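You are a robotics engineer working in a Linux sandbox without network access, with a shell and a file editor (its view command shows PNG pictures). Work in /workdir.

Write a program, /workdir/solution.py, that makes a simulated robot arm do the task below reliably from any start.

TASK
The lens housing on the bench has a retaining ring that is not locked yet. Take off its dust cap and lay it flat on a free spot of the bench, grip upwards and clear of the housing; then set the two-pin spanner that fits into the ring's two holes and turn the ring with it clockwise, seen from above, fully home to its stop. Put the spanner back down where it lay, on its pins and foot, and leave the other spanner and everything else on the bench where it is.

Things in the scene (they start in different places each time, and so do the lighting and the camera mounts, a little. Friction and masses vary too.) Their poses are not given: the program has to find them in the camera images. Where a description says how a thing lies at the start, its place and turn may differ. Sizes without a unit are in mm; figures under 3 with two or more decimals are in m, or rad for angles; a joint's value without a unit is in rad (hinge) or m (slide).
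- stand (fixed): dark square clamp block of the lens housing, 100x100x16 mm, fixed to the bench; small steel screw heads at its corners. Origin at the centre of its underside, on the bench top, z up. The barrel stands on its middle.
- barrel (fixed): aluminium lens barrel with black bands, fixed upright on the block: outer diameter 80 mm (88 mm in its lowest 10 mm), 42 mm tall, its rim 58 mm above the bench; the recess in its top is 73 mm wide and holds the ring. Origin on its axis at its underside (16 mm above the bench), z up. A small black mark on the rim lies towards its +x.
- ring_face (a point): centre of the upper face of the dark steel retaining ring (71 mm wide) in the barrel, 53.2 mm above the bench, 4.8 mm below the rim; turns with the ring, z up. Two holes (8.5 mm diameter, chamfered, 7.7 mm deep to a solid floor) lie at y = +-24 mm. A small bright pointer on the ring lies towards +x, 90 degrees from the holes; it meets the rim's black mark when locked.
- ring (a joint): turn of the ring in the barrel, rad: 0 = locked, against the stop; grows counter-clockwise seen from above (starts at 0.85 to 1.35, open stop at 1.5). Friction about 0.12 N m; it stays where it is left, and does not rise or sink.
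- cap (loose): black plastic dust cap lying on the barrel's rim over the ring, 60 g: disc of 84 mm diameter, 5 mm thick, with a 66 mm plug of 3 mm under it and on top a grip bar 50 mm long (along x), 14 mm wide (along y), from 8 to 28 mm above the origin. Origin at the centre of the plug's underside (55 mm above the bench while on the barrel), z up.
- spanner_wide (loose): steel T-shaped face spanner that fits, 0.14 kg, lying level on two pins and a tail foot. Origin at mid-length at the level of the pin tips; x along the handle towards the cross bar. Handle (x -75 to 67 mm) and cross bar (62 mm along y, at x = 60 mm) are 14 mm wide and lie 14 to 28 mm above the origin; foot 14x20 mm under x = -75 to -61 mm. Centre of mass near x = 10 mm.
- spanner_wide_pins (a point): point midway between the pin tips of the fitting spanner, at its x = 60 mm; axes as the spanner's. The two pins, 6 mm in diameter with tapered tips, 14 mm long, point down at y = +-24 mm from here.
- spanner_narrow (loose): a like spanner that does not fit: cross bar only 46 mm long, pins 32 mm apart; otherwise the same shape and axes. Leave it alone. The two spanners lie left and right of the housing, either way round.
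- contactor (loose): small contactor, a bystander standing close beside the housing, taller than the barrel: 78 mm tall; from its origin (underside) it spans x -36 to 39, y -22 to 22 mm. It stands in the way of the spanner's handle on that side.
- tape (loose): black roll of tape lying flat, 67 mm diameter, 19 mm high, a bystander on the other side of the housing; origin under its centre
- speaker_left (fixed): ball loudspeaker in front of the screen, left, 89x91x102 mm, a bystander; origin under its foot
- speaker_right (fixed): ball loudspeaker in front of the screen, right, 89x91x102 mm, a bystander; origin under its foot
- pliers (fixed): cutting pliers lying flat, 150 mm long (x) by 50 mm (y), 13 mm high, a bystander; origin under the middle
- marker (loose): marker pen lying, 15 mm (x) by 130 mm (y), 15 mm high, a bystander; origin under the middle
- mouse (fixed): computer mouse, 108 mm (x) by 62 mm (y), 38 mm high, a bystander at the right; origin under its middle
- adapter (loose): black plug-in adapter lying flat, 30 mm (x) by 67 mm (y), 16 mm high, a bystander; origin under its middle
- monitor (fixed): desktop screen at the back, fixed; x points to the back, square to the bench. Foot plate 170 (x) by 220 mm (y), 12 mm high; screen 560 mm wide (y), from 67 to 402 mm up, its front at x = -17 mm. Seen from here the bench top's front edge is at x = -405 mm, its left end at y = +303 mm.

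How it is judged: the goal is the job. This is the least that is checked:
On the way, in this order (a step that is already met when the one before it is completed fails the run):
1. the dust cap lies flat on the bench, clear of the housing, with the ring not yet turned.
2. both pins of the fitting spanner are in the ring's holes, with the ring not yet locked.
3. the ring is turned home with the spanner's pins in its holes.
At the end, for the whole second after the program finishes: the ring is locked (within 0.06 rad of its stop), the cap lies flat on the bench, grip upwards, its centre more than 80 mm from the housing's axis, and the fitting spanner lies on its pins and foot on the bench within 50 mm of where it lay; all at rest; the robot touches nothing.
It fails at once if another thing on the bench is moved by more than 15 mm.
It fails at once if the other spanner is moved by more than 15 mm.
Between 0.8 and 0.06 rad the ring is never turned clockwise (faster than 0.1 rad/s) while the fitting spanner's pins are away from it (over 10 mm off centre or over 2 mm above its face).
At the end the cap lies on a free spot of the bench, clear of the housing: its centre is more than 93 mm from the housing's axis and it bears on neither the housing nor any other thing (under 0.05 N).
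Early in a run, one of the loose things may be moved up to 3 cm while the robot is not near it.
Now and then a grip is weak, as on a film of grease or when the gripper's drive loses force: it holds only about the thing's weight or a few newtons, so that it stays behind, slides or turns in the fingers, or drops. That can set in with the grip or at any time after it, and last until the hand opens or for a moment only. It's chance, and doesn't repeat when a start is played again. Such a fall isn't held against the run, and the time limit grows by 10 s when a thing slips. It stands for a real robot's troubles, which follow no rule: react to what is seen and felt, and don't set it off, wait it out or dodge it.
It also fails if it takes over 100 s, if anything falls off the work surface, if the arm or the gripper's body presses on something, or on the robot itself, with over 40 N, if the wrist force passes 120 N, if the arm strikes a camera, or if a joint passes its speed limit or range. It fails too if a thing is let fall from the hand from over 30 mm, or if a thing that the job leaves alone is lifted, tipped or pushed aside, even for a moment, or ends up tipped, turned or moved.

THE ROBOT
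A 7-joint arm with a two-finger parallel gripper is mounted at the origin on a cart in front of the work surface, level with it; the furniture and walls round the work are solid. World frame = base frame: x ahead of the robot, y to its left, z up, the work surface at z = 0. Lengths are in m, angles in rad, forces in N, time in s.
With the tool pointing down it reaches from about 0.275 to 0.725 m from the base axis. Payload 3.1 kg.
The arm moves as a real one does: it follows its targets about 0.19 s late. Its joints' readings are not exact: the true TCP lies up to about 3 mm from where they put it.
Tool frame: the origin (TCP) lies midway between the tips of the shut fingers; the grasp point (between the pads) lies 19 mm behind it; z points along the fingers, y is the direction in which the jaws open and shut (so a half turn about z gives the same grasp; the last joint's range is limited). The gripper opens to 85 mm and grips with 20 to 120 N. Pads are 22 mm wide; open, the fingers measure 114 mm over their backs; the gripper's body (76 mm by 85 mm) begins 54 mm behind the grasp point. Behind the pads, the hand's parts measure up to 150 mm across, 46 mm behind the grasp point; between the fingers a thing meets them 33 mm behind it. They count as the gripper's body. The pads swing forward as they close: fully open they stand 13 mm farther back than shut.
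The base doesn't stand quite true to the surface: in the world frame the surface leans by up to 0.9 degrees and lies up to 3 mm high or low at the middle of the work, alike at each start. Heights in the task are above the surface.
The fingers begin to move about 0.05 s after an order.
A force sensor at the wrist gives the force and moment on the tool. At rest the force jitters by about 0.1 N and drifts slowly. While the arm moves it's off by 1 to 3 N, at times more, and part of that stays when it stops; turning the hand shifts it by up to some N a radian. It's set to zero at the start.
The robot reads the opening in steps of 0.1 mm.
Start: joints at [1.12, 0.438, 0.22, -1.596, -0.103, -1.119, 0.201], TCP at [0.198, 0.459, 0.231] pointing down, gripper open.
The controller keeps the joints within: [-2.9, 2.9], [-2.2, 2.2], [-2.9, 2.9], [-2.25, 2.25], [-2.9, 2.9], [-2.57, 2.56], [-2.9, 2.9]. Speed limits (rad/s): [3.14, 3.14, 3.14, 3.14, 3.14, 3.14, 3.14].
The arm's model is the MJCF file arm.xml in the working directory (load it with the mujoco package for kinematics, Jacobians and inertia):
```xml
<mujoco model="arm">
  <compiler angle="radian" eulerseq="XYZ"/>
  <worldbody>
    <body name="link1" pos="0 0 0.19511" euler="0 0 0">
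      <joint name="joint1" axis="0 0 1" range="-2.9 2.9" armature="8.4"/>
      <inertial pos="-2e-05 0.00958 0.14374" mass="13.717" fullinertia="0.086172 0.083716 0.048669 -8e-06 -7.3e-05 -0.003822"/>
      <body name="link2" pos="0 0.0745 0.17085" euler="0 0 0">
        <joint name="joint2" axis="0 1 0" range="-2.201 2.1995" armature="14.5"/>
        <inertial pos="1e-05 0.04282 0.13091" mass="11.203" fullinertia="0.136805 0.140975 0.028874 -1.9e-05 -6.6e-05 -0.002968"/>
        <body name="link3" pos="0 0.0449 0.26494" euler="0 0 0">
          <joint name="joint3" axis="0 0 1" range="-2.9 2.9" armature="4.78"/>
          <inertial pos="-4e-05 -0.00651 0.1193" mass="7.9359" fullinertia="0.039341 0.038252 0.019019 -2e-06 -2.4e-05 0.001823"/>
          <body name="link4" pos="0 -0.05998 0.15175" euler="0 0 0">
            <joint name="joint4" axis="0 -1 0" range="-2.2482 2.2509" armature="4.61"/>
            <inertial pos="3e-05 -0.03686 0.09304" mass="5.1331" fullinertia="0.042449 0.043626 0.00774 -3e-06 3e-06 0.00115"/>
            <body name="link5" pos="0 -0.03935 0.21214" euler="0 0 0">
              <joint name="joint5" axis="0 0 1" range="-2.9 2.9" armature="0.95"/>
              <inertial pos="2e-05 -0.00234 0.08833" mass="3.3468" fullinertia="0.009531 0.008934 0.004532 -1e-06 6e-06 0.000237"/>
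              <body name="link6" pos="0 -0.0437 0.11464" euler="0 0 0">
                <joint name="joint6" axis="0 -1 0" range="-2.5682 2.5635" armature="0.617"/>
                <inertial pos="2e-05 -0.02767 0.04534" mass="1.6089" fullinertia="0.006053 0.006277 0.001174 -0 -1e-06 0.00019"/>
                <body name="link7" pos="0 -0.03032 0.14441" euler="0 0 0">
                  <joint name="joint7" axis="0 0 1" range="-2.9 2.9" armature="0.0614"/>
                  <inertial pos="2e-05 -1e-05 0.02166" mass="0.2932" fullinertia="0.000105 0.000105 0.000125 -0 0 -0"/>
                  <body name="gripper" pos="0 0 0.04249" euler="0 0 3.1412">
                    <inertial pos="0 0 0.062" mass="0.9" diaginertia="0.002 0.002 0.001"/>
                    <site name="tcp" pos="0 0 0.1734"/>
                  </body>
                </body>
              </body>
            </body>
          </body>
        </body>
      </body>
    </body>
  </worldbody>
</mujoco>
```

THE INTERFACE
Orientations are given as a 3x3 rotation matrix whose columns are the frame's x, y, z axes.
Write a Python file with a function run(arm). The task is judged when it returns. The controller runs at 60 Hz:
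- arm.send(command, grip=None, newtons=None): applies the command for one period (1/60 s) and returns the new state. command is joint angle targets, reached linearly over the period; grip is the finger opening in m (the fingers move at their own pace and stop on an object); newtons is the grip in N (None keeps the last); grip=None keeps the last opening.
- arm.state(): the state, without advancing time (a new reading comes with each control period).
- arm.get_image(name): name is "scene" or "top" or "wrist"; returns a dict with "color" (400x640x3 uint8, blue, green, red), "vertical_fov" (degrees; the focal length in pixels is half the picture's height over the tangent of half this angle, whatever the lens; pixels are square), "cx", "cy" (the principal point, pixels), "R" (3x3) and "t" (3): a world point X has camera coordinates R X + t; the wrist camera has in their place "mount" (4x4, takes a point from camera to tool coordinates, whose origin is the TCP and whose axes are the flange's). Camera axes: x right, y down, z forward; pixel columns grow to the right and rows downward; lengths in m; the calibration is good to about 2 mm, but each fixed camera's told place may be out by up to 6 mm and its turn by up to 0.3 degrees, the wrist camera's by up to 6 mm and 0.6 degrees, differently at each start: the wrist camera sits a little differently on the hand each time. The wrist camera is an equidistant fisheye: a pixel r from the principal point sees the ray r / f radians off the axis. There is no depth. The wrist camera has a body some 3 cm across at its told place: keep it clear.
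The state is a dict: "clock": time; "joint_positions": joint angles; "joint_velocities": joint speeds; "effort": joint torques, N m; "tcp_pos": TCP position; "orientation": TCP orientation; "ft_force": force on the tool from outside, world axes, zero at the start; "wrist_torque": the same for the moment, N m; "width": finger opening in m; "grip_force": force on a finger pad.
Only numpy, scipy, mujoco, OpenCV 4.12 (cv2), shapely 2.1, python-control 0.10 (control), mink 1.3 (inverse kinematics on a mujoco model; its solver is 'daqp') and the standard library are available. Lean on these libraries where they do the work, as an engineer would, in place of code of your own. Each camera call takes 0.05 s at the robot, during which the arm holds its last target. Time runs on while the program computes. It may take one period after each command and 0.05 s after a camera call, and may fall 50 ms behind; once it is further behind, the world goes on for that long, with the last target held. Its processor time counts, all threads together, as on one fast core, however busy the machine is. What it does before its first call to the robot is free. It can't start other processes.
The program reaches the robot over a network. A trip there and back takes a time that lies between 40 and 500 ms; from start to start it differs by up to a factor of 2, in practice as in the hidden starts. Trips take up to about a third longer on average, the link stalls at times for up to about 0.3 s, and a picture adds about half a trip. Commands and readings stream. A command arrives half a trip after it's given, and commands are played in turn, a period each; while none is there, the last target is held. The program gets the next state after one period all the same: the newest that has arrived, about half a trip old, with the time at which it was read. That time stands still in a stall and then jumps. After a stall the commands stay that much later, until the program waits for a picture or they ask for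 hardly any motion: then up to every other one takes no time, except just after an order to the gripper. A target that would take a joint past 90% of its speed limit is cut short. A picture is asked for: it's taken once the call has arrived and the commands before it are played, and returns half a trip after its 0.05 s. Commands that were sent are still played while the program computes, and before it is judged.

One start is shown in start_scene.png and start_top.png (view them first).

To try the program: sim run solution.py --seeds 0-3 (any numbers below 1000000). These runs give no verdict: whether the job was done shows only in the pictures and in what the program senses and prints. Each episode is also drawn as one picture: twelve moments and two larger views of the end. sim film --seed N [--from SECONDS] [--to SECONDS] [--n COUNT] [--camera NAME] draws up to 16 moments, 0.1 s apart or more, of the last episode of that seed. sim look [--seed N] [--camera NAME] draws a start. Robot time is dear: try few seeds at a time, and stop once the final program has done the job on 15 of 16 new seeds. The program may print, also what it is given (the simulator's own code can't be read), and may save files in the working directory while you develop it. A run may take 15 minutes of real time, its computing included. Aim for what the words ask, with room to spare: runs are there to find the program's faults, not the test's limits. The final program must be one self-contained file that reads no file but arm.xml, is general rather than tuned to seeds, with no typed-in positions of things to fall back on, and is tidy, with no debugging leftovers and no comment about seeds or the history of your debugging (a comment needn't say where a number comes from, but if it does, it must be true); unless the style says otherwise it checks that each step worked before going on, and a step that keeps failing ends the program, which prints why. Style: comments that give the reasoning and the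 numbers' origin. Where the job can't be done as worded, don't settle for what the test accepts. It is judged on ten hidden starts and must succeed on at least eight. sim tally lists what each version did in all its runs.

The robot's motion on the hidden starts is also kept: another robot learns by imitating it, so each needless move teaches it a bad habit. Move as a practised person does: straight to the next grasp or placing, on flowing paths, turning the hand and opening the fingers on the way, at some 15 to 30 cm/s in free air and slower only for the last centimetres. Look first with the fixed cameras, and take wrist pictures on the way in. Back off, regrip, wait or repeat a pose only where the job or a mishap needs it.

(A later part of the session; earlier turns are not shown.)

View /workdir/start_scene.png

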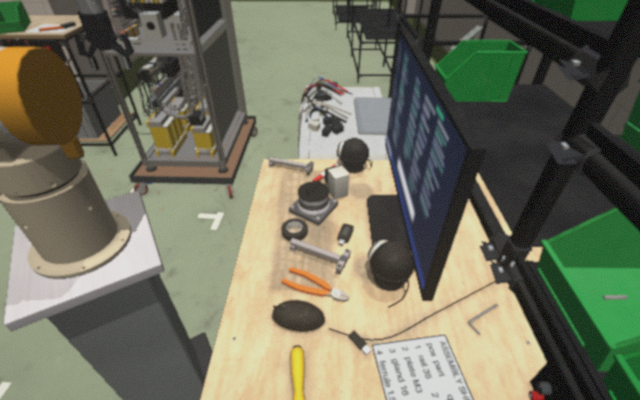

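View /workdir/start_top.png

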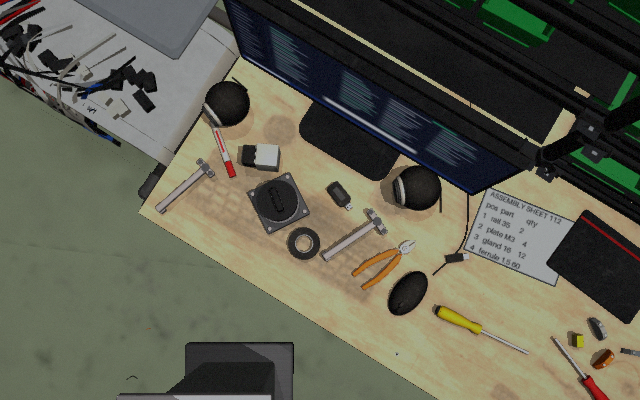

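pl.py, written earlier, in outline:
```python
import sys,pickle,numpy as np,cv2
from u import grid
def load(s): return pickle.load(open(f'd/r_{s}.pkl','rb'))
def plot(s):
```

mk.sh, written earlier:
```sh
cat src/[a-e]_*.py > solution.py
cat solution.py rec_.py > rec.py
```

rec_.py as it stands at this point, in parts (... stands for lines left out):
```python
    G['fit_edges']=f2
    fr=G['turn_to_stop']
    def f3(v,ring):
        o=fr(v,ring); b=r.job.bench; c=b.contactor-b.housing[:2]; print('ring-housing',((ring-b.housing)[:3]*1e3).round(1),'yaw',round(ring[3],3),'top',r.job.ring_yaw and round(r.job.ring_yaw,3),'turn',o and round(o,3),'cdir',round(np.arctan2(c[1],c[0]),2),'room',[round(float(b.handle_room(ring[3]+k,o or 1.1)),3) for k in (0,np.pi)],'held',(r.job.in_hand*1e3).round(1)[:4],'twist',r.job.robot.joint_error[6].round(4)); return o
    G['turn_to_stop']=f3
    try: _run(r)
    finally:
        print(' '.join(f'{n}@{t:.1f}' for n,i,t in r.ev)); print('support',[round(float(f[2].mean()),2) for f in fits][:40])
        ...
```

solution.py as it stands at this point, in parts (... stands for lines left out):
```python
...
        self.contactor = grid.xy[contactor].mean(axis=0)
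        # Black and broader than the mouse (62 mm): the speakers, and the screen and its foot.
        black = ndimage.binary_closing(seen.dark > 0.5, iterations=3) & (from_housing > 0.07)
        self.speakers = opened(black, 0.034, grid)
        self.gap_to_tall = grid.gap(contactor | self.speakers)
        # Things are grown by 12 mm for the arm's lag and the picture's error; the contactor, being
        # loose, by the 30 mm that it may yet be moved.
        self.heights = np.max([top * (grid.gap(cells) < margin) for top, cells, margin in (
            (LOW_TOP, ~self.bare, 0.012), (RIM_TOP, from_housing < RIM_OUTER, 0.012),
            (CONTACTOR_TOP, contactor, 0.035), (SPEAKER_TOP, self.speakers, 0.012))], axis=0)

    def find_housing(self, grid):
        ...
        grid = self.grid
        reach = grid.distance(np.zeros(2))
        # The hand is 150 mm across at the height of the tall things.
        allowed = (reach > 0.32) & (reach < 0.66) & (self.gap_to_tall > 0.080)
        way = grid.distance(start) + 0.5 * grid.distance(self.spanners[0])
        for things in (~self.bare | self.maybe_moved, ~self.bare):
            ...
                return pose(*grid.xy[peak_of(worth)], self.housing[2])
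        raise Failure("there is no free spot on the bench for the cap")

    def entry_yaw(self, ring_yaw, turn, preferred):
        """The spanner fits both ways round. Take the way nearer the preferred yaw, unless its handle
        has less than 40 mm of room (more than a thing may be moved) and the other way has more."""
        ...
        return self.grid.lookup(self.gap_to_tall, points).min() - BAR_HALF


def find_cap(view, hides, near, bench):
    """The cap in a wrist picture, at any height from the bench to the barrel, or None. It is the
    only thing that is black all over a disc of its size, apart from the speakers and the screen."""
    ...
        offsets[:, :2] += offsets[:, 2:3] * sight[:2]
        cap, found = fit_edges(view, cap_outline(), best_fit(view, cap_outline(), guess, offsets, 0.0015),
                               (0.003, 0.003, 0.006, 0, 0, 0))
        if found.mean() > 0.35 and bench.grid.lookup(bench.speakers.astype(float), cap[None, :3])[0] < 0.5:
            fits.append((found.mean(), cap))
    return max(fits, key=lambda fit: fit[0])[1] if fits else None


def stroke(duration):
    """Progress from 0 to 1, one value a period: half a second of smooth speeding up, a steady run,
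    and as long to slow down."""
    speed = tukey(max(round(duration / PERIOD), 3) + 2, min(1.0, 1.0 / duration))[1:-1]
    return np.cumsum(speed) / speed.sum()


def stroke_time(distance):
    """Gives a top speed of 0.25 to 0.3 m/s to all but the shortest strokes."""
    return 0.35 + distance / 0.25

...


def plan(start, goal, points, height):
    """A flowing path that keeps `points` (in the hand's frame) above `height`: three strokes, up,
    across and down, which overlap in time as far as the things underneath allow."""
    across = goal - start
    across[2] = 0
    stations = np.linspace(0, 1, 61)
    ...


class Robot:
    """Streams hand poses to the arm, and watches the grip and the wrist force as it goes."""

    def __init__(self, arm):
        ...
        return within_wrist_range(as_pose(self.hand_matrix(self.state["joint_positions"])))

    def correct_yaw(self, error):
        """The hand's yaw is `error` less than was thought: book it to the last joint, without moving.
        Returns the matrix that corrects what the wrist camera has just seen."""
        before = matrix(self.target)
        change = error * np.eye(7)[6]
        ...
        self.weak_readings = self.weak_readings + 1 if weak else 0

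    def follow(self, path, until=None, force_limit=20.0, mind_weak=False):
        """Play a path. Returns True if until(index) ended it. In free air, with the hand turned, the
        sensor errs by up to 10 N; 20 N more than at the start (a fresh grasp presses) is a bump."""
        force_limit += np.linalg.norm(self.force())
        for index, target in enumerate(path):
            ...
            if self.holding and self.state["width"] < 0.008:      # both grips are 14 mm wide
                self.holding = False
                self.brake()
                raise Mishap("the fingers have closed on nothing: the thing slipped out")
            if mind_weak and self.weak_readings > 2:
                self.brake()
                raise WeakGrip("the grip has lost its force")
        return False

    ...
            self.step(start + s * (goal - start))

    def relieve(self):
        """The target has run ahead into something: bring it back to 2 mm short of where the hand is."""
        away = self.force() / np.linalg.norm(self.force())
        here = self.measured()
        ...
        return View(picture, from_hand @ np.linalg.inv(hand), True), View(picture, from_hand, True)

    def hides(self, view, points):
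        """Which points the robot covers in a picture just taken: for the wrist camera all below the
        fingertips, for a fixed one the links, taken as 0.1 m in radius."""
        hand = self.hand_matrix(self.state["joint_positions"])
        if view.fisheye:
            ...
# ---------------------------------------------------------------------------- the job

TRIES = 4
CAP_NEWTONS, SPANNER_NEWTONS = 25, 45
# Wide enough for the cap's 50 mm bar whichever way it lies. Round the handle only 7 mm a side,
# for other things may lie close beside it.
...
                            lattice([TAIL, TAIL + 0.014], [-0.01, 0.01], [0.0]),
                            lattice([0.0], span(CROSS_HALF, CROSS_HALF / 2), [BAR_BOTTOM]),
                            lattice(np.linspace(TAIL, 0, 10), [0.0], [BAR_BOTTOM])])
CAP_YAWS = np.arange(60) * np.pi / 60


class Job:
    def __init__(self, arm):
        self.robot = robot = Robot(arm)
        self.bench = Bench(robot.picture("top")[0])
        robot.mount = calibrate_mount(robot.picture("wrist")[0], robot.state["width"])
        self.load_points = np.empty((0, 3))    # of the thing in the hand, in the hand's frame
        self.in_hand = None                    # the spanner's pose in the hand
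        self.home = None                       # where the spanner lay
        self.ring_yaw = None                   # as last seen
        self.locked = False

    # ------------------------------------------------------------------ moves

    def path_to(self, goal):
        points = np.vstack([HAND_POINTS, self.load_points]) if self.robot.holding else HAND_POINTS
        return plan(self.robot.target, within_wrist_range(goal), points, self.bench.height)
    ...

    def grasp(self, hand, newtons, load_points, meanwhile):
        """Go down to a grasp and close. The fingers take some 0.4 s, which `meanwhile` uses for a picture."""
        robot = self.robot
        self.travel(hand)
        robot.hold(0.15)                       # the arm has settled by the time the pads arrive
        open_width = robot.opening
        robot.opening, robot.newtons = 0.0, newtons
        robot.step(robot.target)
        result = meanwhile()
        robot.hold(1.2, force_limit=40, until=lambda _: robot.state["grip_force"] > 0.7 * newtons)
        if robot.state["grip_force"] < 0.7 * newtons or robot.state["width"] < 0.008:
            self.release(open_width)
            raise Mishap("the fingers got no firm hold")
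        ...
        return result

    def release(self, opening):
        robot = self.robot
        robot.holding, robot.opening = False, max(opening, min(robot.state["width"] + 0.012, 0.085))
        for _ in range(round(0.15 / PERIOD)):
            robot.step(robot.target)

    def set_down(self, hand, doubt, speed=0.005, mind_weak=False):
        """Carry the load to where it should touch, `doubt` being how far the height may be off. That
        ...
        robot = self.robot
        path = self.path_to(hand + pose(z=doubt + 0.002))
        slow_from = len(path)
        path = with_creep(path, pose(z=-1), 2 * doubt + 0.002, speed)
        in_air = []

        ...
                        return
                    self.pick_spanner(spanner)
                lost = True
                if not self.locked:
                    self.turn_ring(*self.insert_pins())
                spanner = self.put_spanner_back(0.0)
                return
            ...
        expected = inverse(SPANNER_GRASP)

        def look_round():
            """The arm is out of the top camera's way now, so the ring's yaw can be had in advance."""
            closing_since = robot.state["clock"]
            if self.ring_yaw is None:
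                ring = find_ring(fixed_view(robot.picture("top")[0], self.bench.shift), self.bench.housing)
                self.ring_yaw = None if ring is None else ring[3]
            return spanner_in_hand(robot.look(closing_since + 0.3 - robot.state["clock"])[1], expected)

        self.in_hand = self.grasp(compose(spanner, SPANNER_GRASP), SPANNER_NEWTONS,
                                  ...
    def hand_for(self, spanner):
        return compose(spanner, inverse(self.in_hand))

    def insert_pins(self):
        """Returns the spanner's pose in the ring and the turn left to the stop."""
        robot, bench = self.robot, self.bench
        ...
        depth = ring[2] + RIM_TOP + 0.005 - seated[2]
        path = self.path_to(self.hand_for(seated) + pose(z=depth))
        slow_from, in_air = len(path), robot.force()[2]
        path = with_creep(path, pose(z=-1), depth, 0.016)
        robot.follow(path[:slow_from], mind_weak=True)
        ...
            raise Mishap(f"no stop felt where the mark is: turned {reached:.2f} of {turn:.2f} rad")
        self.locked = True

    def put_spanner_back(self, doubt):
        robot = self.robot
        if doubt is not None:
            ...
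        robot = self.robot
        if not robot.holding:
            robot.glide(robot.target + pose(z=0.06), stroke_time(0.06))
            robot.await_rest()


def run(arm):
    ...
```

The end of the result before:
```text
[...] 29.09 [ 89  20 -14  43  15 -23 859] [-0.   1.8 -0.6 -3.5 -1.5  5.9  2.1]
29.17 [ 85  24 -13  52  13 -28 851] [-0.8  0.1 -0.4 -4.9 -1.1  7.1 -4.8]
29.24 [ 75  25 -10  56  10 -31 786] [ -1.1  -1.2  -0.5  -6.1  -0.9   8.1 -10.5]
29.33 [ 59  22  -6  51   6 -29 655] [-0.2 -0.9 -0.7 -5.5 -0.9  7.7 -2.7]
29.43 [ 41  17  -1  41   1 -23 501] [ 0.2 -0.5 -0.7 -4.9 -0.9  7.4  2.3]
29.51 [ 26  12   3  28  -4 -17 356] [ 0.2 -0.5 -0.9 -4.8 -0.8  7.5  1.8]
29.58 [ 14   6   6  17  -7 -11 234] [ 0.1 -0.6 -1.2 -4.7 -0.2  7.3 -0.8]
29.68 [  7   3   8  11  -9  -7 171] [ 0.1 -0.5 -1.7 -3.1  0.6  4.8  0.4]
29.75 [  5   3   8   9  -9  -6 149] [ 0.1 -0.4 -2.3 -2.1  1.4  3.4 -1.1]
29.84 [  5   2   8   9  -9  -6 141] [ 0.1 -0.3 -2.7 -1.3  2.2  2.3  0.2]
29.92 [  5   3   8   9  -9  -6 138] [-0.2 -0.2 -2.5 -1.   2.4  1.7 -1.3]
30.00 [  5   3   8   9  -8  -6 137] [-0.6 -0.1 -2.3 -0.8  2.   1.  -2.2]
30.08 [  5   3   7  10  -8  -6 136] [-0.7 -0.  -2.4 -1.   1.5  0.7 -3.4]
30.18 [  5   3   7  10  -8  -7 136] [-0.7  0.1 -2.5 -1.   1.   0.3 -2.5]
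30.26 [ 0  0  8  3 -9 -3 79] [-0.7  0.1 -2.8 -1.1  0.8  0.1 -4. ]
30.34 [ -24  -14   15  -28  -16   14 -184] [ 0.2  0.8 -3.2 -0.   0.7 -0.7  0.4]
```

```bash
cd /workdir; cat > src/d_robot.py <<'E'

# ---------------------------------------------------------------------------- the robot

PERIOD = 1 / 60
TOOL_IN_HAND = np.diag([1.0, -1.0, -1.0, 1.0])
LEAD = 0.09          # the arm lags like two such time constants (fitted to its moves); this cancels one
LEVER = 0.19         # a radian counts as this much way, which keeps the joints under 2 rad/s
CLEARANCE = 0.010    # over whatever the hand or its load passes
WRIST_LIMIT = 2.84   # of the last joint's 2.9
MOST_SWING = 1.1     # of joint 3, which swings the elbow aside; more gains the hand little yaw
FIRM = 18            # a pad force under this is a weak grip: no less than 30 N is ever ordered

# The hand's lowest points, in its own frame: fingertips, knuckles (150 mm across) and camera.
HAND_POINTS = np.vstack([lattice([-0.011, 0.011], span(0.036, 0.012), [0.0]),
                         lattice([-0.02, 0.02], span(0.075, 0.025), [0.060]),
                         lattice([0.055, 0.095], [-0.035, 0.005], [0.120])])


def stroke(duration):
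    """Progress from 0 to 1, one value a period: half a second of smooth speeding up, a steady run,
    and as long to slow down."""
    speed = tukey(max(round(duration / PERIOD), 3) + 2, min(1.0, 1.0 / duration))[1:-1]
    return np.cumsum(speed) / speed.sum()


def stroke_time(distance):
    """Gives a top speed of 0.25 to 0.3 m/s to all but the shortest strokes."""
    return 0.35 + distance / 0.25


def delayed(progress, delay, length):
    return np.r_[np.zeros(delay), progress, np.full(length, progress[-1])][:length]


def with_creep(path, coordinate, distance, speed):
    """Let one coordinate of a path run on slowly downwards, setting in 0.3 s before the path would stop."""
    ramp = np.minimum(np.arange(1, distance / speed / PERIOD + 20) * PERIOD / 0.2, 1)
    creep = np.minimum(np.cumsum(ramp) * speed * PERIOD, distance)
    creep = creep[:np.argmax(creep) + 1]
    delay = max(len(path) - 18, 0)
    length = max(delay + len(creep), len(path))
    path = path[np.minimum(np.arange(length), len(path) - 1)]
    path[:, coordinate] -= delayed(creep, delay, length)
    return path


def plan(start, goal, points, height, slowness):
    """A flowing path that keeps `points` (in the hand's frame) above `height`: three strokes, up,
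    across and down, which overlap in time as far as the things underneath allow.
    Its rows, like start and goal, are a hand pose followed by the elbow's swing."""
    across = goal - start
    across[2] = 0
    stations = np.linspace(0, 1, 61)
    placed = np.array([transform(matrix((start + s * across)[:6]), points) for s in stations])
    needed = start[2] + np.max(height(placed) + CLEARANCE - placed[..., 2], axis=1)
    length = max(np.linalg.norm(across[:2]), LEVER * np.abs(across[3:]).max(), 1e-6)
    top = max(start[2], goal[2])
    if length > 0.004 and needed.max() > top:
        top = needed.max() + 0.010             # the extra lets the corners be rounded, not stopped in
    sideways = stroke(slowness * stroke_time(length))
    up = stroke(stroke_time(top - start[2]))

    def heights_and_progress(wait, descend_at):
        # With time to spare the descent is drawn out to the end of the way: a slope, not a step.
        down = stroke(max(slowness * stroke_time(top - goal[2]), (wait + len(sideways) - descend_at) * PERIOD))
        count = max(len(up), wait + len(sideways), descend_at + len(down) if top > goal[2] else 0)
        z = start[2] + (top - start[2]) * delayed(up, 0, count) - (top - goal[2]) * delayed(down, descend_at, count)
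        return z, delayed(sideways, wait, count)

    def clear(z, s):
        # Within 2 mm of either end the hand is meant to be down among the things.
        under_way = (s * length > 0.002) & ((1 - s) * length > 0.002)
        return np.all(z[under_way] >= np.interp(s[under_way], stations, needed) - 1e-4)

    # A hand that starts among the things rises for 0.15 s first: the heavy joints that lift it are
    # the last to break away, and the plug or the pins must be out before it moves sideways.
    least_wait = 9 if needed[0] > start[2] else 0
    late = len(up) + len(sideways) + 2
    wait = next(w for w in range(least_wait, len(up) + 2, 2) if clear(*heights_and_progress(w, late)))
    descend_at = next(d for d in range(0, late + 2, 2) if clear(*heights_and_progress(wait, d)))
    z, s = heights_and_progress(wait, descend_at)
    path = start + np.outer(s, across)
    path[:, 2] = z
    return path


class Robot:
    """Streams hand poses to the arm, and watches the grip and the wrist force as it goes."""

    def __init__(self, arm):
        self.arm = arm
        self.model = model = mujoco.MjModel.from_xml_path("arm.xml")
        model.jnt_range[3, 1] = -0.1           # the elbow never goes through straight
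        self.data = mujoco.MjData(model)
        self.configuration, self.trial = mink.Configuration(model), mink.Configuration(model)
        self.hand_task = mink.FrameTask("tcp", "site", position_cost=1.0, orientation_cost=0.5)
        self.elbow_task = mink.PostureTask(model, cost=0.02 * np.eye(7)[2])
        self.limits = [mink.ConfigurationLimit(model, min_distance_from_limits=0.01)]
        self.joint_error = np.zeros(7)         # true angles less the readings
        self.state = arm.state()
        self.configuration.update(self.state["joint_positions"])
        self.target = as_pose(self.hand_matrix(self.state["joint_positions"]))
        self.swing = self.state["joint_positions"][2]
        self.velocity = np.zeros(7)            # of target and swing, per period
        self.mount = None
        self.opening, self.newtons = None, None
        self.holding = False
        self.weak_readings = 0

    # ------------------------------------------------------------------ kinematics

    def hand_matrix(self, joints):
        self.data.qpos[:] = joints + self.joint_error
        mujoco.mj_kinematics(self.model, self.data)
        tool = np.eye(4)
        tool[:3, :3], tool[:3, 3] = self.data.site("tcp").xmat.reshape(3, 3), self.data.site("tcp").xpos
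        return tool @ TOOL_IN_HAND

    def measured(self):
        hand = as_pose(self.hand_matrix(self.state["joint_positions"]))
        hand[3] = self.target[3] + wrap(hand[3] - self.target[3])
        return hand

    def correct_yaw(self, error):
        """The hand's yaw is `error` less than was thought: book it to the last joint, without moving.
        Returns the matrix that corrects what the wrist camera has just seen."""
        before = matrix(self.target)
        change = error * np.eye(7)[6]
        self.joint_error += change
        self.configuration.update(self.configuration.q + change)
        self.target = self.target - pose(yaw=error)
        return matrix(self.target) @ np.linalg.inv(before)

    def solve(self, configuration, hand, swing, limits):
        """One Newton step of the inverse kinematics; returns the change of the joints."""
        self.hand_task.set_target(mink.SE3.from_matrix(matrix(hand) @ TOOL_IN_HAND))
        self.elbow_task.set_target(np.full(7, swing))
        change = mink.solve_ik(configuration, [self.hand_task, self.elbow_task], 1.0, "daqp",
                               damping=1e-7, limits=limits)
        configuration.integrate_inplace(change, 1.0)
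        return change

    def swing_for(self, hand):
        """The least swing of the elbow with which the last joint reaches this yaw, or None.
        That joint is at mid-range when the hand's x points away from the base."""
        outwards = np.arctan2(hand[1], hand[0])
        if abs(hand[3] - outwards) < 2.5:
            return 0.0
        self.trial.update(np.array([outwards, 0.8, 0, -1.5, 0, -0.8, outwards - hand[3]]))
        for swing in np.sign(hand[3] - outwards) * np.arange(0, MOST_SWING + 0.01, 0.1):
            for _ in range(2 if swing else 5):
                self.solve(self.trial, hand, swing, limits=[])
            if abs(self.trial.q[6]) < WRIST_LIMIT and abs(self.trial.q[3]) < 2.2:
                return swing
        return None

    # ------------------------------------------------------------------ motion

    def force(self):
        return self.state["ft_force"]

    def step(self, target, lead=LEAD):
        """One period. A seventh number after the pose is the elbow's swing."""
        target, swing = target[:6], target[6] if len(target) > 6 else self.swing
        change = self.solve(self.configuration, target, swing, self.limits)
        if np.linalg.norm(self.hand_task.compute_error(self.configuration)[:3]) > 0.005:
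            raise Failure("the hand's path is out of the arm's reach")
        self.velocity = np.r_[target - self.target, swing - self.swing]
        self.target, self.swing = target, swing
        command = self.configuration.q + lead / PERIOD * change - self.joint_error
        self.state = self.arm.send(command, grip=self.opening, newtons=self.newtons)
        self.weak_readings = self.weak_readings + 1 if self.holding and self.state["grip_force"] < FIRM else 0

    def follow(self, path, until=None, force_limit=20.0, mind_weak=False):
        """Play a path. Returns True if until(index) ended it. In free air, with the hand turned, the
        sensor errs by up to 10 N; 20 N more than at the start (a fresh grasp presses) is a bump."""
        force_limit += np.linalg.norm(self.force())
        for index, target in enumerate(path):
            self.step(target)
            if until is not None and until(index):
                return True
            push = np.linalg.norm(self.force())
            if push > force_limit:
                self.relieve()
                raise Bump(f"an unexpected force of {push:.0f} N")
            if self.holding and self.state["width"] < 0.008:      # both grips are 14 mm wide
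                self.holding = False
                self.brake()
                raise Mishap("the fingers have closed on nothing: the thing slipped out")
            if mind_weak and self.weak_readings > 2:
                self.brake()
                raise WeakGrip("the grip has lost its force")
        return False

    def wait(self, seconds):
        for _ in range(round(seconds / PERIOD)):
            self.step(self.target)

    def brake(self):
        velocity = self.velocity
        for share in np.linspace(1, 0, 12):
            self.step(np.r_[self.target, self.swing] + share * velocity)

    def glide(self, goal, seconds):
        start = self.target
        for s in stroke(seconds):
            self.step(start + s * (goal - start))

    def relieve(self):
        """The target has run ahead into something: bring it back to 2 mm short of where the hand is."""
        self.glide(self.measured() + pose(*0.002 * self.force() / np.linalg.norm(self.force())), 0.25)
        self.wait(0.6)                         # until the readings, which come late, show the relief

    # ------------------------------------------------------------------ cameras

    def picture(self, name):
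        """A picture, and the hand's matrix when it was taken."""
        asked = self.state["clock"]
        picture = self.arm.get_image(name)
        self.state = self.arm.state()
        # Of the one and a half trips that the call adds to the clock, the last half comes after the
        # exposure. The joints are taken back by that much, for the arm may still be settling.
        age = min((self.state["clock"] - asked) / 3, 0.15)
        return picture, self.hand_matrix(self.state["joint_positions"] - age * self.state["joint_velocities"])

    def look(self, settle):
        """Two views of one wrist picture: referred to the world, and to the hand."""
        self.wait(settle)
        picture, hand = self.picture("wrist")
        from_hand = np.linalg.inv(TOOL_IN_HAND @ self.mount)
        return View(picture, from_hand @ np.linalg.inv(hand), True), View(picture, from_hand, True)

    def hides(self, view, points):
        """Which points the robot covers in a picture just taken: for the wrist camera all below the
        fingertips, for a fixed one the links, taken as 0.1 m in radius."""
        hand = self.hand_matrix(self.state["joint_positions"])
        if view.fisheye:
            return view.project(points)[..., 1] > view.project(transform(hand, np.array([0.015, 0, 0])))[1]
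        joints = np.vstack([self.data.xpos[1:], hand[:3, 3]])
        mask = np.zeros(view.redness.shape, np.uint8)
        for a, b in zip(joints, joints[1:]):
            width = 0.2 * view.focal / np.linalg.norm((a + b) / 2 - view.eye)
            cv2.line(mask, *view.project(np.array([a, b])).astype(int).tolist(), 1, int(width))
        return cv2.remap(mask, view.project(points).astype(np.float32), None, cv2.INTER_NEAREST) > 0

E
python - <<'E'
s=open('src/c_bench.py').read()
a=s.index("    def entry_yaw"); b=s.index("def find_cap")
s=s[:a]+'''    def handle_room(self, first_yaw, turn, doubt):
        """The least gap between the spanner's handle and a tall thing while it turns the ring, if the
        contactor stands up to `doubt` from where it was seen."""
        yaws = np.linspace(first_yaw, first_yaw - turn, 30)
        points = self.housing[:3] + np.linspace(TAIL, -RIM_OUTER, 12)[:, None, None] * heading(yaws)
        return min(self.grid.lookup(self.gap_to_contactor, points).min() - doubt,
                   self.grid.lookup(self.gap_to_speakers, points).min()) - BAR_HALF


'''+s[b:]
s=s.replace("self.gap_to_tall = grid.gap(contactor | self.speakers)","self.gap_to_contactor, self.gap_to_speakers = grid.gap(contactor), grid.gap(speakers)").replace("self.speakers = opened","speakers = opened")
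s=s.replace('''top * (grid.gap(cells) < margin) for top, cells, margin in (
            (LOW_TOP, ~self.bare, 0.012), (RIM_TOP, from_housing < RIM_OUTER, 0.012),
            (CONTACTOR_TOP, contactor, 0.035), (SPEAKER_TOP, self.speakers, 0.012))], axis=0)''','''LOW_TOP * (grid.gap(~self.bare) < 0.012),
                               RIM_TOP * (from_housing < RIM_OUTER + 0.012),
                               CONTACTOR_TOP * (self.gap_to_contactor < 0.035),
                               SPEAKER_TOP * (self.gap_to_speakers < 0.012)], axis=0)''')
s=s.replace("(self.gap_to_tall > 0.080)","(np.minimum(self.gap_to_contactor, self.gap_to_speakers) > 0.080)")
s=s.replace("bench.grid.lookup(bench.speakers.astype(float), cap[None, :3])[0] < 0.5","bench.grid.lookup(bench.gap_to_speakers, cap[None, :3])[0] > 0.01")
open('src/c_bench.py','w').write(s)

s=open('src/e_job.py').read()
s=s.replace("CAP_NEWTONS, SPANNER_NEWTONS = 25, 45","# Things are carried with a light grip, which gives way before the wrist's 120 N is reached. On the\n# holes' chamfers the pins need a hard one, or the spanner tips in the fingers (at 13 N with 45 N).\nCAP_NEWTONS, SPANNER_NEWTONS, WORK_NEWTONS = 30, 40, 100")
s=s.replace('''CAP_YAWS = np.arange(60) * np.pi / 60
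''','''CAP_YAWS = np.arange(60) * np.pi / 60
# The most that the spanner turns beyond the mark: the pins' play (1.25 mm at 24 mm, 0.05 rad), the
# give of the pads, and the turn made before the stop's torque is known of.
OVERTURN = 0.18


class Sweep(NamedTuple):
    """One turn of the spanner."""
    entry: float     # its yaw when the pins go in, on the branch that the wrist is to take
    angle: float     # how far it may go from there
    swing: float     # of the elbow; the same throughout, as a change would shift the joints' errors
''')
a=s.index("    def path_to"); b=s.index("    def grasp")
s=s[:a]+'''    def path_to(self, goal, swing=None, slowness=1.0):
        """Unless the elbow's swing is given, the goal's yaw is taken within half a turn of mid-range."""
        robot = self.robot
        if swing is None:
            outwards = np.arctan2(goal[1], goal[0])
            goal = np.r_[goal[:3], outwards + wrap(goal[3] - outwards + 0.08) - 0.08, goal[4:]]
            swing = robot.swing_for(goal)
            if swing is None:
                raise Failure("the wrist can't turn far enough for the next grasp")
        points = np.vstack([HAND_POINTS, self.load_points]) if robot.holding else HAND_POINTS
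        return plan(np.r_[robot.target, robot.swing], np.r_[goal, swing], points, self.bench.height, slowness)

    def travel(self, goal, swing=None, **watch):
        self.robot.follow(self.path_to(goal, swing), **watch)

'''+s[b:]
s=s.replace("robot.hold(0.15)  ","robot.wait(0.15)  ")
s=s.replace('''robot.hold(1.2, force_limit=40, until=lambda _: robot.state["grip_force"] > 0.7 * newtons)''','''robot.follow([robot.target] * 60, force_limit=40, until=lambda _: robot.state["grip_force"] > FIRM)''').replace('< 0.7 * newtons or','< FIRM or')
s=s.replace('''        for _ in range(round(0.15 / PERIOD)):
            robot.step(robot.target)
''','''        robot.wait(0.15)
''')
s=s.replace("with_creep(path, pose(z=-1),","with_creep(path, 2,")
s=s.replace("self.ring_yaw = None                   # as last seen","self.ring_seen = None                  # the ring's yaw and the turn left, as last known")
s=s.replace('''            if self.ring_yaw is None:
                ring = find_ring(fixed_view(robot.picture("top")[0], self.bench.shift), self.bench.housing)
                self.ring_yaw = None if ring is None else ring[3]
''','''            if self.ring_seen is None:
                top = fixed_view(robot.picture("top")[0], self.bench.shift)
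                ring = find_ring(top, self.bench.housing)
                if ring is not None:
                    self.ring_seen = ring[3], turn_to_stop(top, ring) or USUAL_TURN
''').replace("so the ring's yaw can be had in advance","so the turn can be planned in advance")
s=s.replace("OVERTURN = 0.18\n","OVERTURN = 0.18\nUSUAL_TURN = 1.1     # the middle of the ring's starting range\n")
s=s.replace("                if not self.locked:\n                    self.turn_ring","                while not self.locked:\n                    self.turn_ring")
a=s.index("    def insert_pins"); b=s.index("    def put_spanner_back")
s=s[:a]+'''    def viewpoint(self, yaw):
        """With the pins 45 mm short of the axis and 40 mm above the rim, the whole ring shows."""
        return self.hand_for(compose(pose(*self.bench.housing[:3], yaw), pose(x=-0.045, z=RIM_TOP + 0.04)))

    def plan_sweep(self, ring_yaw, turn):
        """The spanner fits both ways round, and the wrist can come to either from two sides. The
        contactor bars some of these and the last joint's range others. Of the rest take one that
        goes all the way, with the least turning of hand and elbow; failing that the longest, after
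        which the spanner is set in afresh."""
        robot, bench = self.robot, self.bench

        def swing_for(entry, angle):
            last = self.hand_for(pose(*bench.housing[:2], bench.housing[2] + RING_FACE, entry - angle))
            swings = [robot.swing_for(hand) for hand in (self.viewpoint(entry), last)]
            return None if None in swings else max(swings, key=abs)

        angles = np.r_[turn + OVERTURN, np.arange(turn - 0.15, 0.25, -0.1)]
        entries = [yaw for yaw in wrap(ring_yaw) + np.pi * np.arange(-2, 3) if abs(yaw) < 4]
        for doubt in (0.03, 0.0):              # if possible, with room for the contactor to have been moved
            for angle in angles:
                sweeps = [Sweep(entry, angle, swing_for(entry, angle)) for entry in entries
                          if bench.handle_room(entry, angle, doubt) > 0.010]
                sweeps = [sweep for sweep in sweeps if sweep.swing is not None]
                if sweeps:
                    return min(sweeps, key=lambda s: abs(s.entry - robot.target[3]) + abs(s.swing - robot.swing))
        raise Failure("the spanner's handle has no room to turn on either side")

    def aim_at_ring(self):
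        """Come in over the ring and measure it and the spanner in one picture, so that the camera's
        errors cancel. Returns the ring's pose, the turn left to the stop and the sweep to make."""
        robot, bench = self.robot, self.bench
        if self.ring_seen is not None:
            sweep = self.plan_sweep(*self.ring_seen)
        else:                                  # halfway, the handle had best point away from the contactor
            x, y = bench.contactor - bench.housing[:2]
            sweep = Sweep(np.arctan2(y, x) + USUAL_TURN / 2, 0, 0)
        for _ in range(3):
            self.travel(self.viewpoint(sweep.entry), sweep.swing, mind_weak=True)
            robot.newtons = WORK_NEWTONS
            view, hand_view = robot.look(0.3)
            held = spanner_in_hand(hand_view, self.in_hand)
            if held is None or np.linalg.norm(held[:3] - self.in_hand[:3]) > 0.002:
                raise Mishap("the spanner has shifted in the fingers")
            self.in_hand = held
            ring = find_ring(view, bench.housing)
            turn = None if ring is None else turn_to_stop(view, ring)
            if turn is None:                   # glare or the hand's shadow: they change with the view
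                sweep = sweep._replace(entry=sweep.entry - np.copysign(0.35, sweep.entry))
                continue
            self.ring_seen = ring[3], turn
            seen_from, sweep = sweep, self.plan_sweep(ring[3], turn)
            # A small change of stance doesn't spoil the aim.
            if abs(sweep.entry - seen_from.entry) < 0.5 and abs(sweep.swing - seen_from.swing) < 0.25:
                return ring, turn, sweep
        raise Mishap("the ring's holes and the rim's mark don't show")

    def insert_pins(self):
        """Returns the spanner's pose in the ring, the turn left to the stop and the sweep's angle."""
        robot = self.robot
        ring, turn, sweep = self.aim_at_ring()
        # The pins end 1.5 mm above the holes' floors. The slow part begins 5 mm above the rim, which
        # leaves the arm half a second to settle sideways before they reach the holes.
        seated = pose(*ring[:2], ring[2] + RING_FACE - HOLE_DEPTH + 0.0015, sweep.entry)
        hand = self.hand_for(seated)
        depth = ring[2] + RIM_TOP + 0.005 - seated[2]
        path = self.path_to(hand + pose(z=depth), sweep.swing, slowness=1.4)
        slow_from, in_air = len(path), robot.force()[2]
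        path = with_creep(path, 2, depth, 0.016)
        robot.follow(path[:slow_from], mind_weak=True)
        robot.follow(path[slow_from:], force_limit=45)
        robot.follow([hand] * 40, force_limit=45, until=lambda _: robot.state["tcp_pos"][2] < hand[2] + 0.002)
        # Sliding down the chamfers takes some force, but so does landing on the ring's face, which
        # tips the spanner in the fingers. A picture tells the two apart: the pins must be 3 mm in.
        if robot.force()[2] > in_air + 6:
            pins = spanner_in_hand(robot.look(0.1)[0], seated + pose(z=0.002))
            if pins is None or pins[2] > ring[2] + RING_FACE - 0.003:
                raise Mishap("the pins missed the holes")
        return seated, turn, sweep.angle

    def turn_ring(self, seated, turn, angle):
        """Swing the spanner about the ring's axis: briskly to where the mark says the stop is, then
        slowly until it is felt."""
        robot = self.robot
        brisk = max(min(turn, angle), 0)
        path = seated + np.outer(stroke(0.5 + brisk / 0.8), pose(yaw=-brisk))
        if angle > turn:
            path = with_creep(path, 3, angle - brisk, 0.12)
            path = np.vstack([path, [path[-1]] * 40])

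        def torque():
            """About the ring's axis: the sensor's moment is about the hand's own."""
            lever = robot.state["tcp_pos"] - seated[:3]
            return robot.state["wrist_torque"][2] + np.cross(lever, robot.force())[2]

        def turned():
            return seated[3] - compose(robot.measured(), self.in_hand)[3]

        # Five times the ring's friction is the stop; the sensor's force error alone is worth 0.2 N m.
        idle = torque()
        stopped = robot.follow((self.hand_for(p) for p in path), force_limit=50,
                               until=lambda _: torque() - idle > 0.6 and turned() > turn - 0.03)
        reached = turned() if stopped else angle
        # Ease back to the middle of the play, so that the pins come out without dragging.
        robot.glide(self.hand_for(seated - pose(yaw=reached - 0.04)), 0.3)
        self.ring_seen = self.ring_seen[0] - min(reached - 0.05, turn), max(turn - reached + 0.05, 0)
        self.locked = stopped
        if angle > turn and not stopped:
            raise Mishap("no stop was felt where the mark is")

'''+s[b:]
s=s.replace('''        robot = self.robot
        if doubt is not None:''','''        robot = self.robot
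        robot.newtons = SPANNER_NEWTONS
        if doubt is not None:''')
s=s.replace("            robot.await_rest()\n","")
open('src/e_job.py','w').write(s)
s=open('rec_.py').read()
s=s.replace("        o=fr(v,ring); b=","        o=fr(v,ring)\n        if not v.fisheye: return o\n        b=").replace("r.job.ring_yaw and round(r.job.ring_yaw,3)","r.job.ring_seen and np.round(r.job.ring_seen,3)").replace("b.handle_room(ring[3]+k,o or 1.1)","b.handle_room(ring[3]+k,o or 1.1,0)")
s=s.replace("    fe=G[","    ps=Job.plan_sweep\n    def ps2(self,*a):\n        o=ps(self,*a); print('sweep',np.round(o,2),end=' '); return o\n    Job.plan_sweep=ps2\n    fe=G[")
open('rec_.py','w').write(s)
E
sh mk.sh; cat > t6.py <<'E'
import time
exec(open('solution.py').read())
from pl import load
class Fake:
    def __init__(s,r): s.s=dict(r['pics'][0][2]); s.r=r; s.Q=[]
    def state(s): return s.s
    def get_image(s,n): return [p[1] for p in s.r['pics'] if p[0]==n][0]
    def send(s,q,**k): s.Q.append(q); return s.s
for seed in (52,70,0):
  r=load(seed); a=Fake(r); j=Job(a); j.in_hand=inverse(SPANNER_GRASP); j.travel(compose(j.bench.spanners[0],SPANNER_GRASP)); home=j.robot.target.copy()
  for yaw in np.arange(-3.4,-1.1,.2):
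    for turn in (.9,1.35):
        j.travel(home); a.Q=[]; t=time.process_time()
        try: s=j.plan_sweep(yaw,turn)
        except Failure as e: print(seed,round(yaw,1),turn,e); continue
        t=time.process_time()-t
        j.travel(j.viewpoint(s.entry),s.swing); seated=pose(*j.bench.housing[:2],.047,s.entry); j.travel(j.hand_for(seated),s.swing)
        j.robot.follow(j.hand_for(seated-pose(yaw=u*s.angle)) for u in stroke(2)); o=''
        if s.angle<turn: o=np.round(j.plan_sweep(yaw-s.angle+.05,turn-s.angle+.05),2)
        j.travel(home); Q=np.array(a.Q); print(seed,round(yaw,1),turn,np.round(s,2),o,'t%.2f'%t,'vmax',(abs(np.diff(Q,axis=0)).max()*60).round(2),'q7',abs(Q[:,6]).max().round(2),'q4',Q[:,3].min().round(2))
E
python t6.py
```

```text
52 -3.4 0.9 [2.88 1.08 0.5 ]  t0.01 vmax 1.25 q7 2.81 q4 -1.82
52 -3.4 1.35 [2.88 1.53 0.5 ]  t0.01 vmax 1.25 q7 2.81 q4 -1.9
52 -3.2 0.9 [3.08 1.08 0.8 ]  t0.01 vmax 1.19 q7 2.8 q4 -1.92
52 -3.2 1.35 [3.08 1.53 0.8 ]  t0.01 vmax 1.19 q7 2.8 q4 -1.99
52 -3.0 0.9 [3.28 1.08 1.  ]  t0.02 vmax 1.15 q7 2.85 q4 -1.97
52 -3.0 1.35 [3.28 1.53 1.  ]  t0.01 vmax 1.15 q7 2.85 q4 -2.03
52 -2.8 0.9 [-2.8   0.75 -0.8 ] [2.78 0.38 0.3 ] t0.03 vmax 1.57 q7 2.82 q4 -1.35
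52 -2.8 1.35 [-2.8  0.9 -1.1] [2.63 0.68 0.1 ] t0.08 vmax 1.53 q7 2.82 q4 -1.35
52 -2.6 0.9 [-2.6   1.08 -1.  ]  t0.01 vmax 1.5 q7 2.84 q4 -1.35
52 -2.6 1.35 [-2.6  1.1 -1.1] [2.63 0.48 0.1 ] t0.04 vmax 1.49 q7 2.82 q4 -1.35
52 -2.4 0.9 [-2.4   1.08 -0.7 ]  t0.01 vmax 1.51 q7 2.81 q4 -1.35
52 -2.4 1.35 [-2.4  1.2 -0.9] [2.73 0.38 0.3 ] t0.03 vmax 1.47 q7 2.81 q4 -1.35
52 -2.2 0.9 [-2.2   1.08 -0.4 ]  t0.00 vmax 1.64 q7 2.81 q4 -1.41
52 -2.2 1.35 [-2.2  1.2 -0.6] [2.93 0.38 0.5 ] t0.01 vmax 1.55 q7 2.79 q4 -1.35
52 -2.0 0.9 [-2.    1.08 -0.1 ]  t0.00 vmax 1.85 q7 2.84 q4 -1.59
52 -2.0 1.35 [-2.    1.53 -0.8 ]  t0.01 vmax 1.49 q7 2.8 q4 -1.35
52 -1.8 0.9 [-1.8   1.08  0.  ]  t0.00 vmax 2.0 q7 2.73 q4 -1.68
52 -1.8 1.35 [-1.8   1.53 -0.5 ]  t0.00 vmax 1.6 q7 2.79 q4 -1.45
52 -1.6 0.9 [-1.6   1.08  0.  ]  t0.00 vmax 2.11 q7 2.55 q4 -1.72
52 -1.6 1.35 [-1.6   1.53 -0.2 ]  t0.00 vmax 1.78 q7 2.81 q4 -1.61
52 -1.4 0.9 [-1.4   1.08  0.  ]  t0.00 vmax 2.24 q7 2.37 q4 -1.77
52 -1.4 1.35 [-1.4   1.53  0.  ]  t0.00 vmax 1.98 q7 2.78 q4 -1.77
52 -1.2 0.9 [-1.2   1.08  0.  ]  t0.00 vmax 1.93 q7 2.18 q4 -1.84
52 -1.2 1.35 [-1.2   1.53  0.  ]  t0.00 vmax 2.08 q7 2.6 q4 -1.84
70 -3.4 0.9 [2.88 1.08 0.5 ]  t0.01 vmax 1.22 q7 2.83 q4 -1.89
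70 -3.4 1.35 [2.88 1.53 0.5 ]  t0.01 vmax 1.22 q7 2.83 q4 -1.97
70 -3.2 0.9 [3.08 1.08 0.8 ]  t0.01 vmax 1.16 q7 2.82 q4 -2.0
70 -3.2 1.35 [3.08 1.53 0.8 ]  t0.01 vmax 1.16 q7 2.82 q4 -2.07
70 -3.0 0.9 [3.28 1.08 1.1 ]  t0.02 vmax 1.11 q7 2.81 q4 -2.08
70 -3.0 1.35 [3.28 1.53 1.1 ]  t0.01 vmax 1.1 q7 2.81 q4 -2.13
70 -2.8 0.9 [-2.8   0.75 -0.7 ] [2.78 0.38 0.4 ] t0.03 vmax 1.67 q7 2.8 q4 -1.54
70 -2.8 1.35 [-2.8  1.  -1.1] [-0.61  0.58  0.  ] t0.06 vmax 1.56 q7 2.82 q4 -1.55
70 -2.6 0.9 [-2.6   1.08 -0.9 ]  t0.01 vmax 1.48 q7 2.81 q4 -1.55
70 -2.6 1.35 [-2.6  1.2 -1.1] [-0.61  0.38  0.  ] t0.03 vmax 1.44 q7 2.82 q4 -1.55
70 -2.4 0.9 [-2.4   1.08 -0.6 ]  t0.01 vmax 1.57 q7 2.8 q4 -1.54
70 -2.4 1.35 [-2.4  1.2 -0.7] [2.73 0.38 0.3 ] t0.03 vmax 1.52 q7 2.85 q4 -1.54
70 -2.2 0.9 [-2.2   1.08 -0.3 ]  t0.00 vmax 1.74 q7 2.83 q4 -1.56
70 -2.2 1.35 [-2.2   1.53 -1.  ]  t0.01 vmax 1.45 q7 2.81 q4 -1.55
70 -2.0 0.9 [-2.    1.08 -0.1 ]  t0.00 vmax 1.91 q7 2.8 q4 -1.68
70 -2.0 1.35 [-2.    1.53 -0.6 ]  t0.01 vmax 1.55 q7 2.85 q4 -1.54
70 -1.8 0.9 [-1.8   1.08  0.  ]  t0.00 vmax 2.07 q7 2.7 q4 -1.77
70 -1.8 1.35 [-1.8   1.53 -0.4 ]  t0.01 vmax 1.68 q7 2.8 q4 -1.61
70 -1.6 0.9 [-1.6   1.08  0.  ]  t0.00 vmax 2.21 q7 2.52 q4 -1.8
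70 -1.6 1.35 [-1.6   1.53 -0.1 ]  t0.00 vmax 1.9 q7 2.85 q4 -1.76
70 -1.4 0.9 [-1.4   1.08  0.  ]  t0.00 vmax 2.11 q7 2.33 q4 -1.86
70 -1.4 1.35 [-1.4   1.53  0.  ]  t0.00 vmax 2.05 q7 2.75 q4 -1.86
70 -1.2 0.9 [-1.2   1.08  0.  ]  t0.00 vmax 1.84 q7 2.14 q4 -1.92
70 -1.2 1.35 [-1.2   1.53  0.  ]  t0.00 vmax 2.18 q7 2.56 q4 -1.92
0 -3.4 0.9 [-0.26  1.08  0.  ]  t0.00 vmax 1.06 q7 1.39 q4 -1.84
0 -3.4 1.35 [-0.26  1.53  0.  ]  t0.00 vmax 1.42 q7 1.84 q4 -1.84
0 -3.2 0.9 [-0.06  1.08  0.  ]  t0.00 vmax 0.9 q7 1.19 q4 -1.84
0 -3.2 1.35 [-0.06  1.53  0.  ]  t0.00 vmax 1.27 q7 1.65 q4 -1.84
0 -3.0 0.9 [0.14 1.08 0.  ]  t0.00 vmax 0.86 q7 0.98 q4 -1.82
0 -3.0 1.35 [0.14 1.53 0.  ]  t0.00 vmax 1.22 q7 1.45 q4 -1.82
0 -2.8 0.9 [0.34 1.08 0.  ]  t0.00 vmax 0.98 q7 0.76 q4 -1.79
0 -2.8 1.35 [0.34 1.53 0.  ]  t0.00 vmax 1.21 q7 1.24 q4 -1.79
0 -2.6 0.9 [0.54 1.08 0.  ]  t0.00 vmax 1.22 q7 0.72 q4 -1.75
0 -2.6 1.35 [0.54 1.53 0.  ]  t0.00 vmax 1.22 q7 1.03 q4 -1.75
0 -2.4 0.9 [0.74 1.08 0.  ]  t0.00 vmax 1.28 q7 0.95 q4 -1.71
0 -2.4 1.35 [0.74 1.53 0.  ]  t0.00 vmax 1.28 q7 0.95 q4 -1.71
0 -2.2 0.9 [0.94 1.08 0.  ]  t0.00 vmax 1.31 q7 1.17 q4 -1.71
0 -2.2 1.35 [0.94 1.53 0.  ]  t0.00 vmax 1.31 q7 1.17 q4 -1.71
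0 -2.0 0.9 [1.14 1.08 0.  ]  t0.00 vmax 1.32 q7 1.38 q4 -1.7
0 -2.0 1.35 [1.14 1.53 0.  ]  t0.00 vmax 1.32 q7 1.38 q4 -1.71
0 -1.8 0.9 [1.34 1.08 0.  ]  t0.00 vmax 1.33 q7 1.58 q4 -1.69
0 -1.8 1.35 [1.34 1.53 0.  ]  t0.00 vmax 1.33 q7 1.58 q4 -1.71
0 -1.6 0.9 [1.54 1.08 0.  ]  t0.00 vmax 1.33 q7 1.78 q4 -1.67
0 -1.6 1.35 [1.54 1.53 0.  ]  t0.00 vmax 1.33 q7 1.78 q4 -1.71
0 -1.4 0.9 [1.74 1.08 0.  ]  t0.00 vmax 1.33 q7 1.97 q4 -1.64
0 -1.4 1.35 [1.74 1.53 0.  ]  t0.00 vmax 1.33 q7 1.97 q4 -1.7
0 -1.2 0.9 [1.94 1.08 0.  ]  t0.00 vmax 1.33 q7 2.16 q4 -1.61
0 -1.2 1.35 [1.94 1.53 0.  ]  t0.00 vmax 1.33 q7 2.16 q4 -1.68
```

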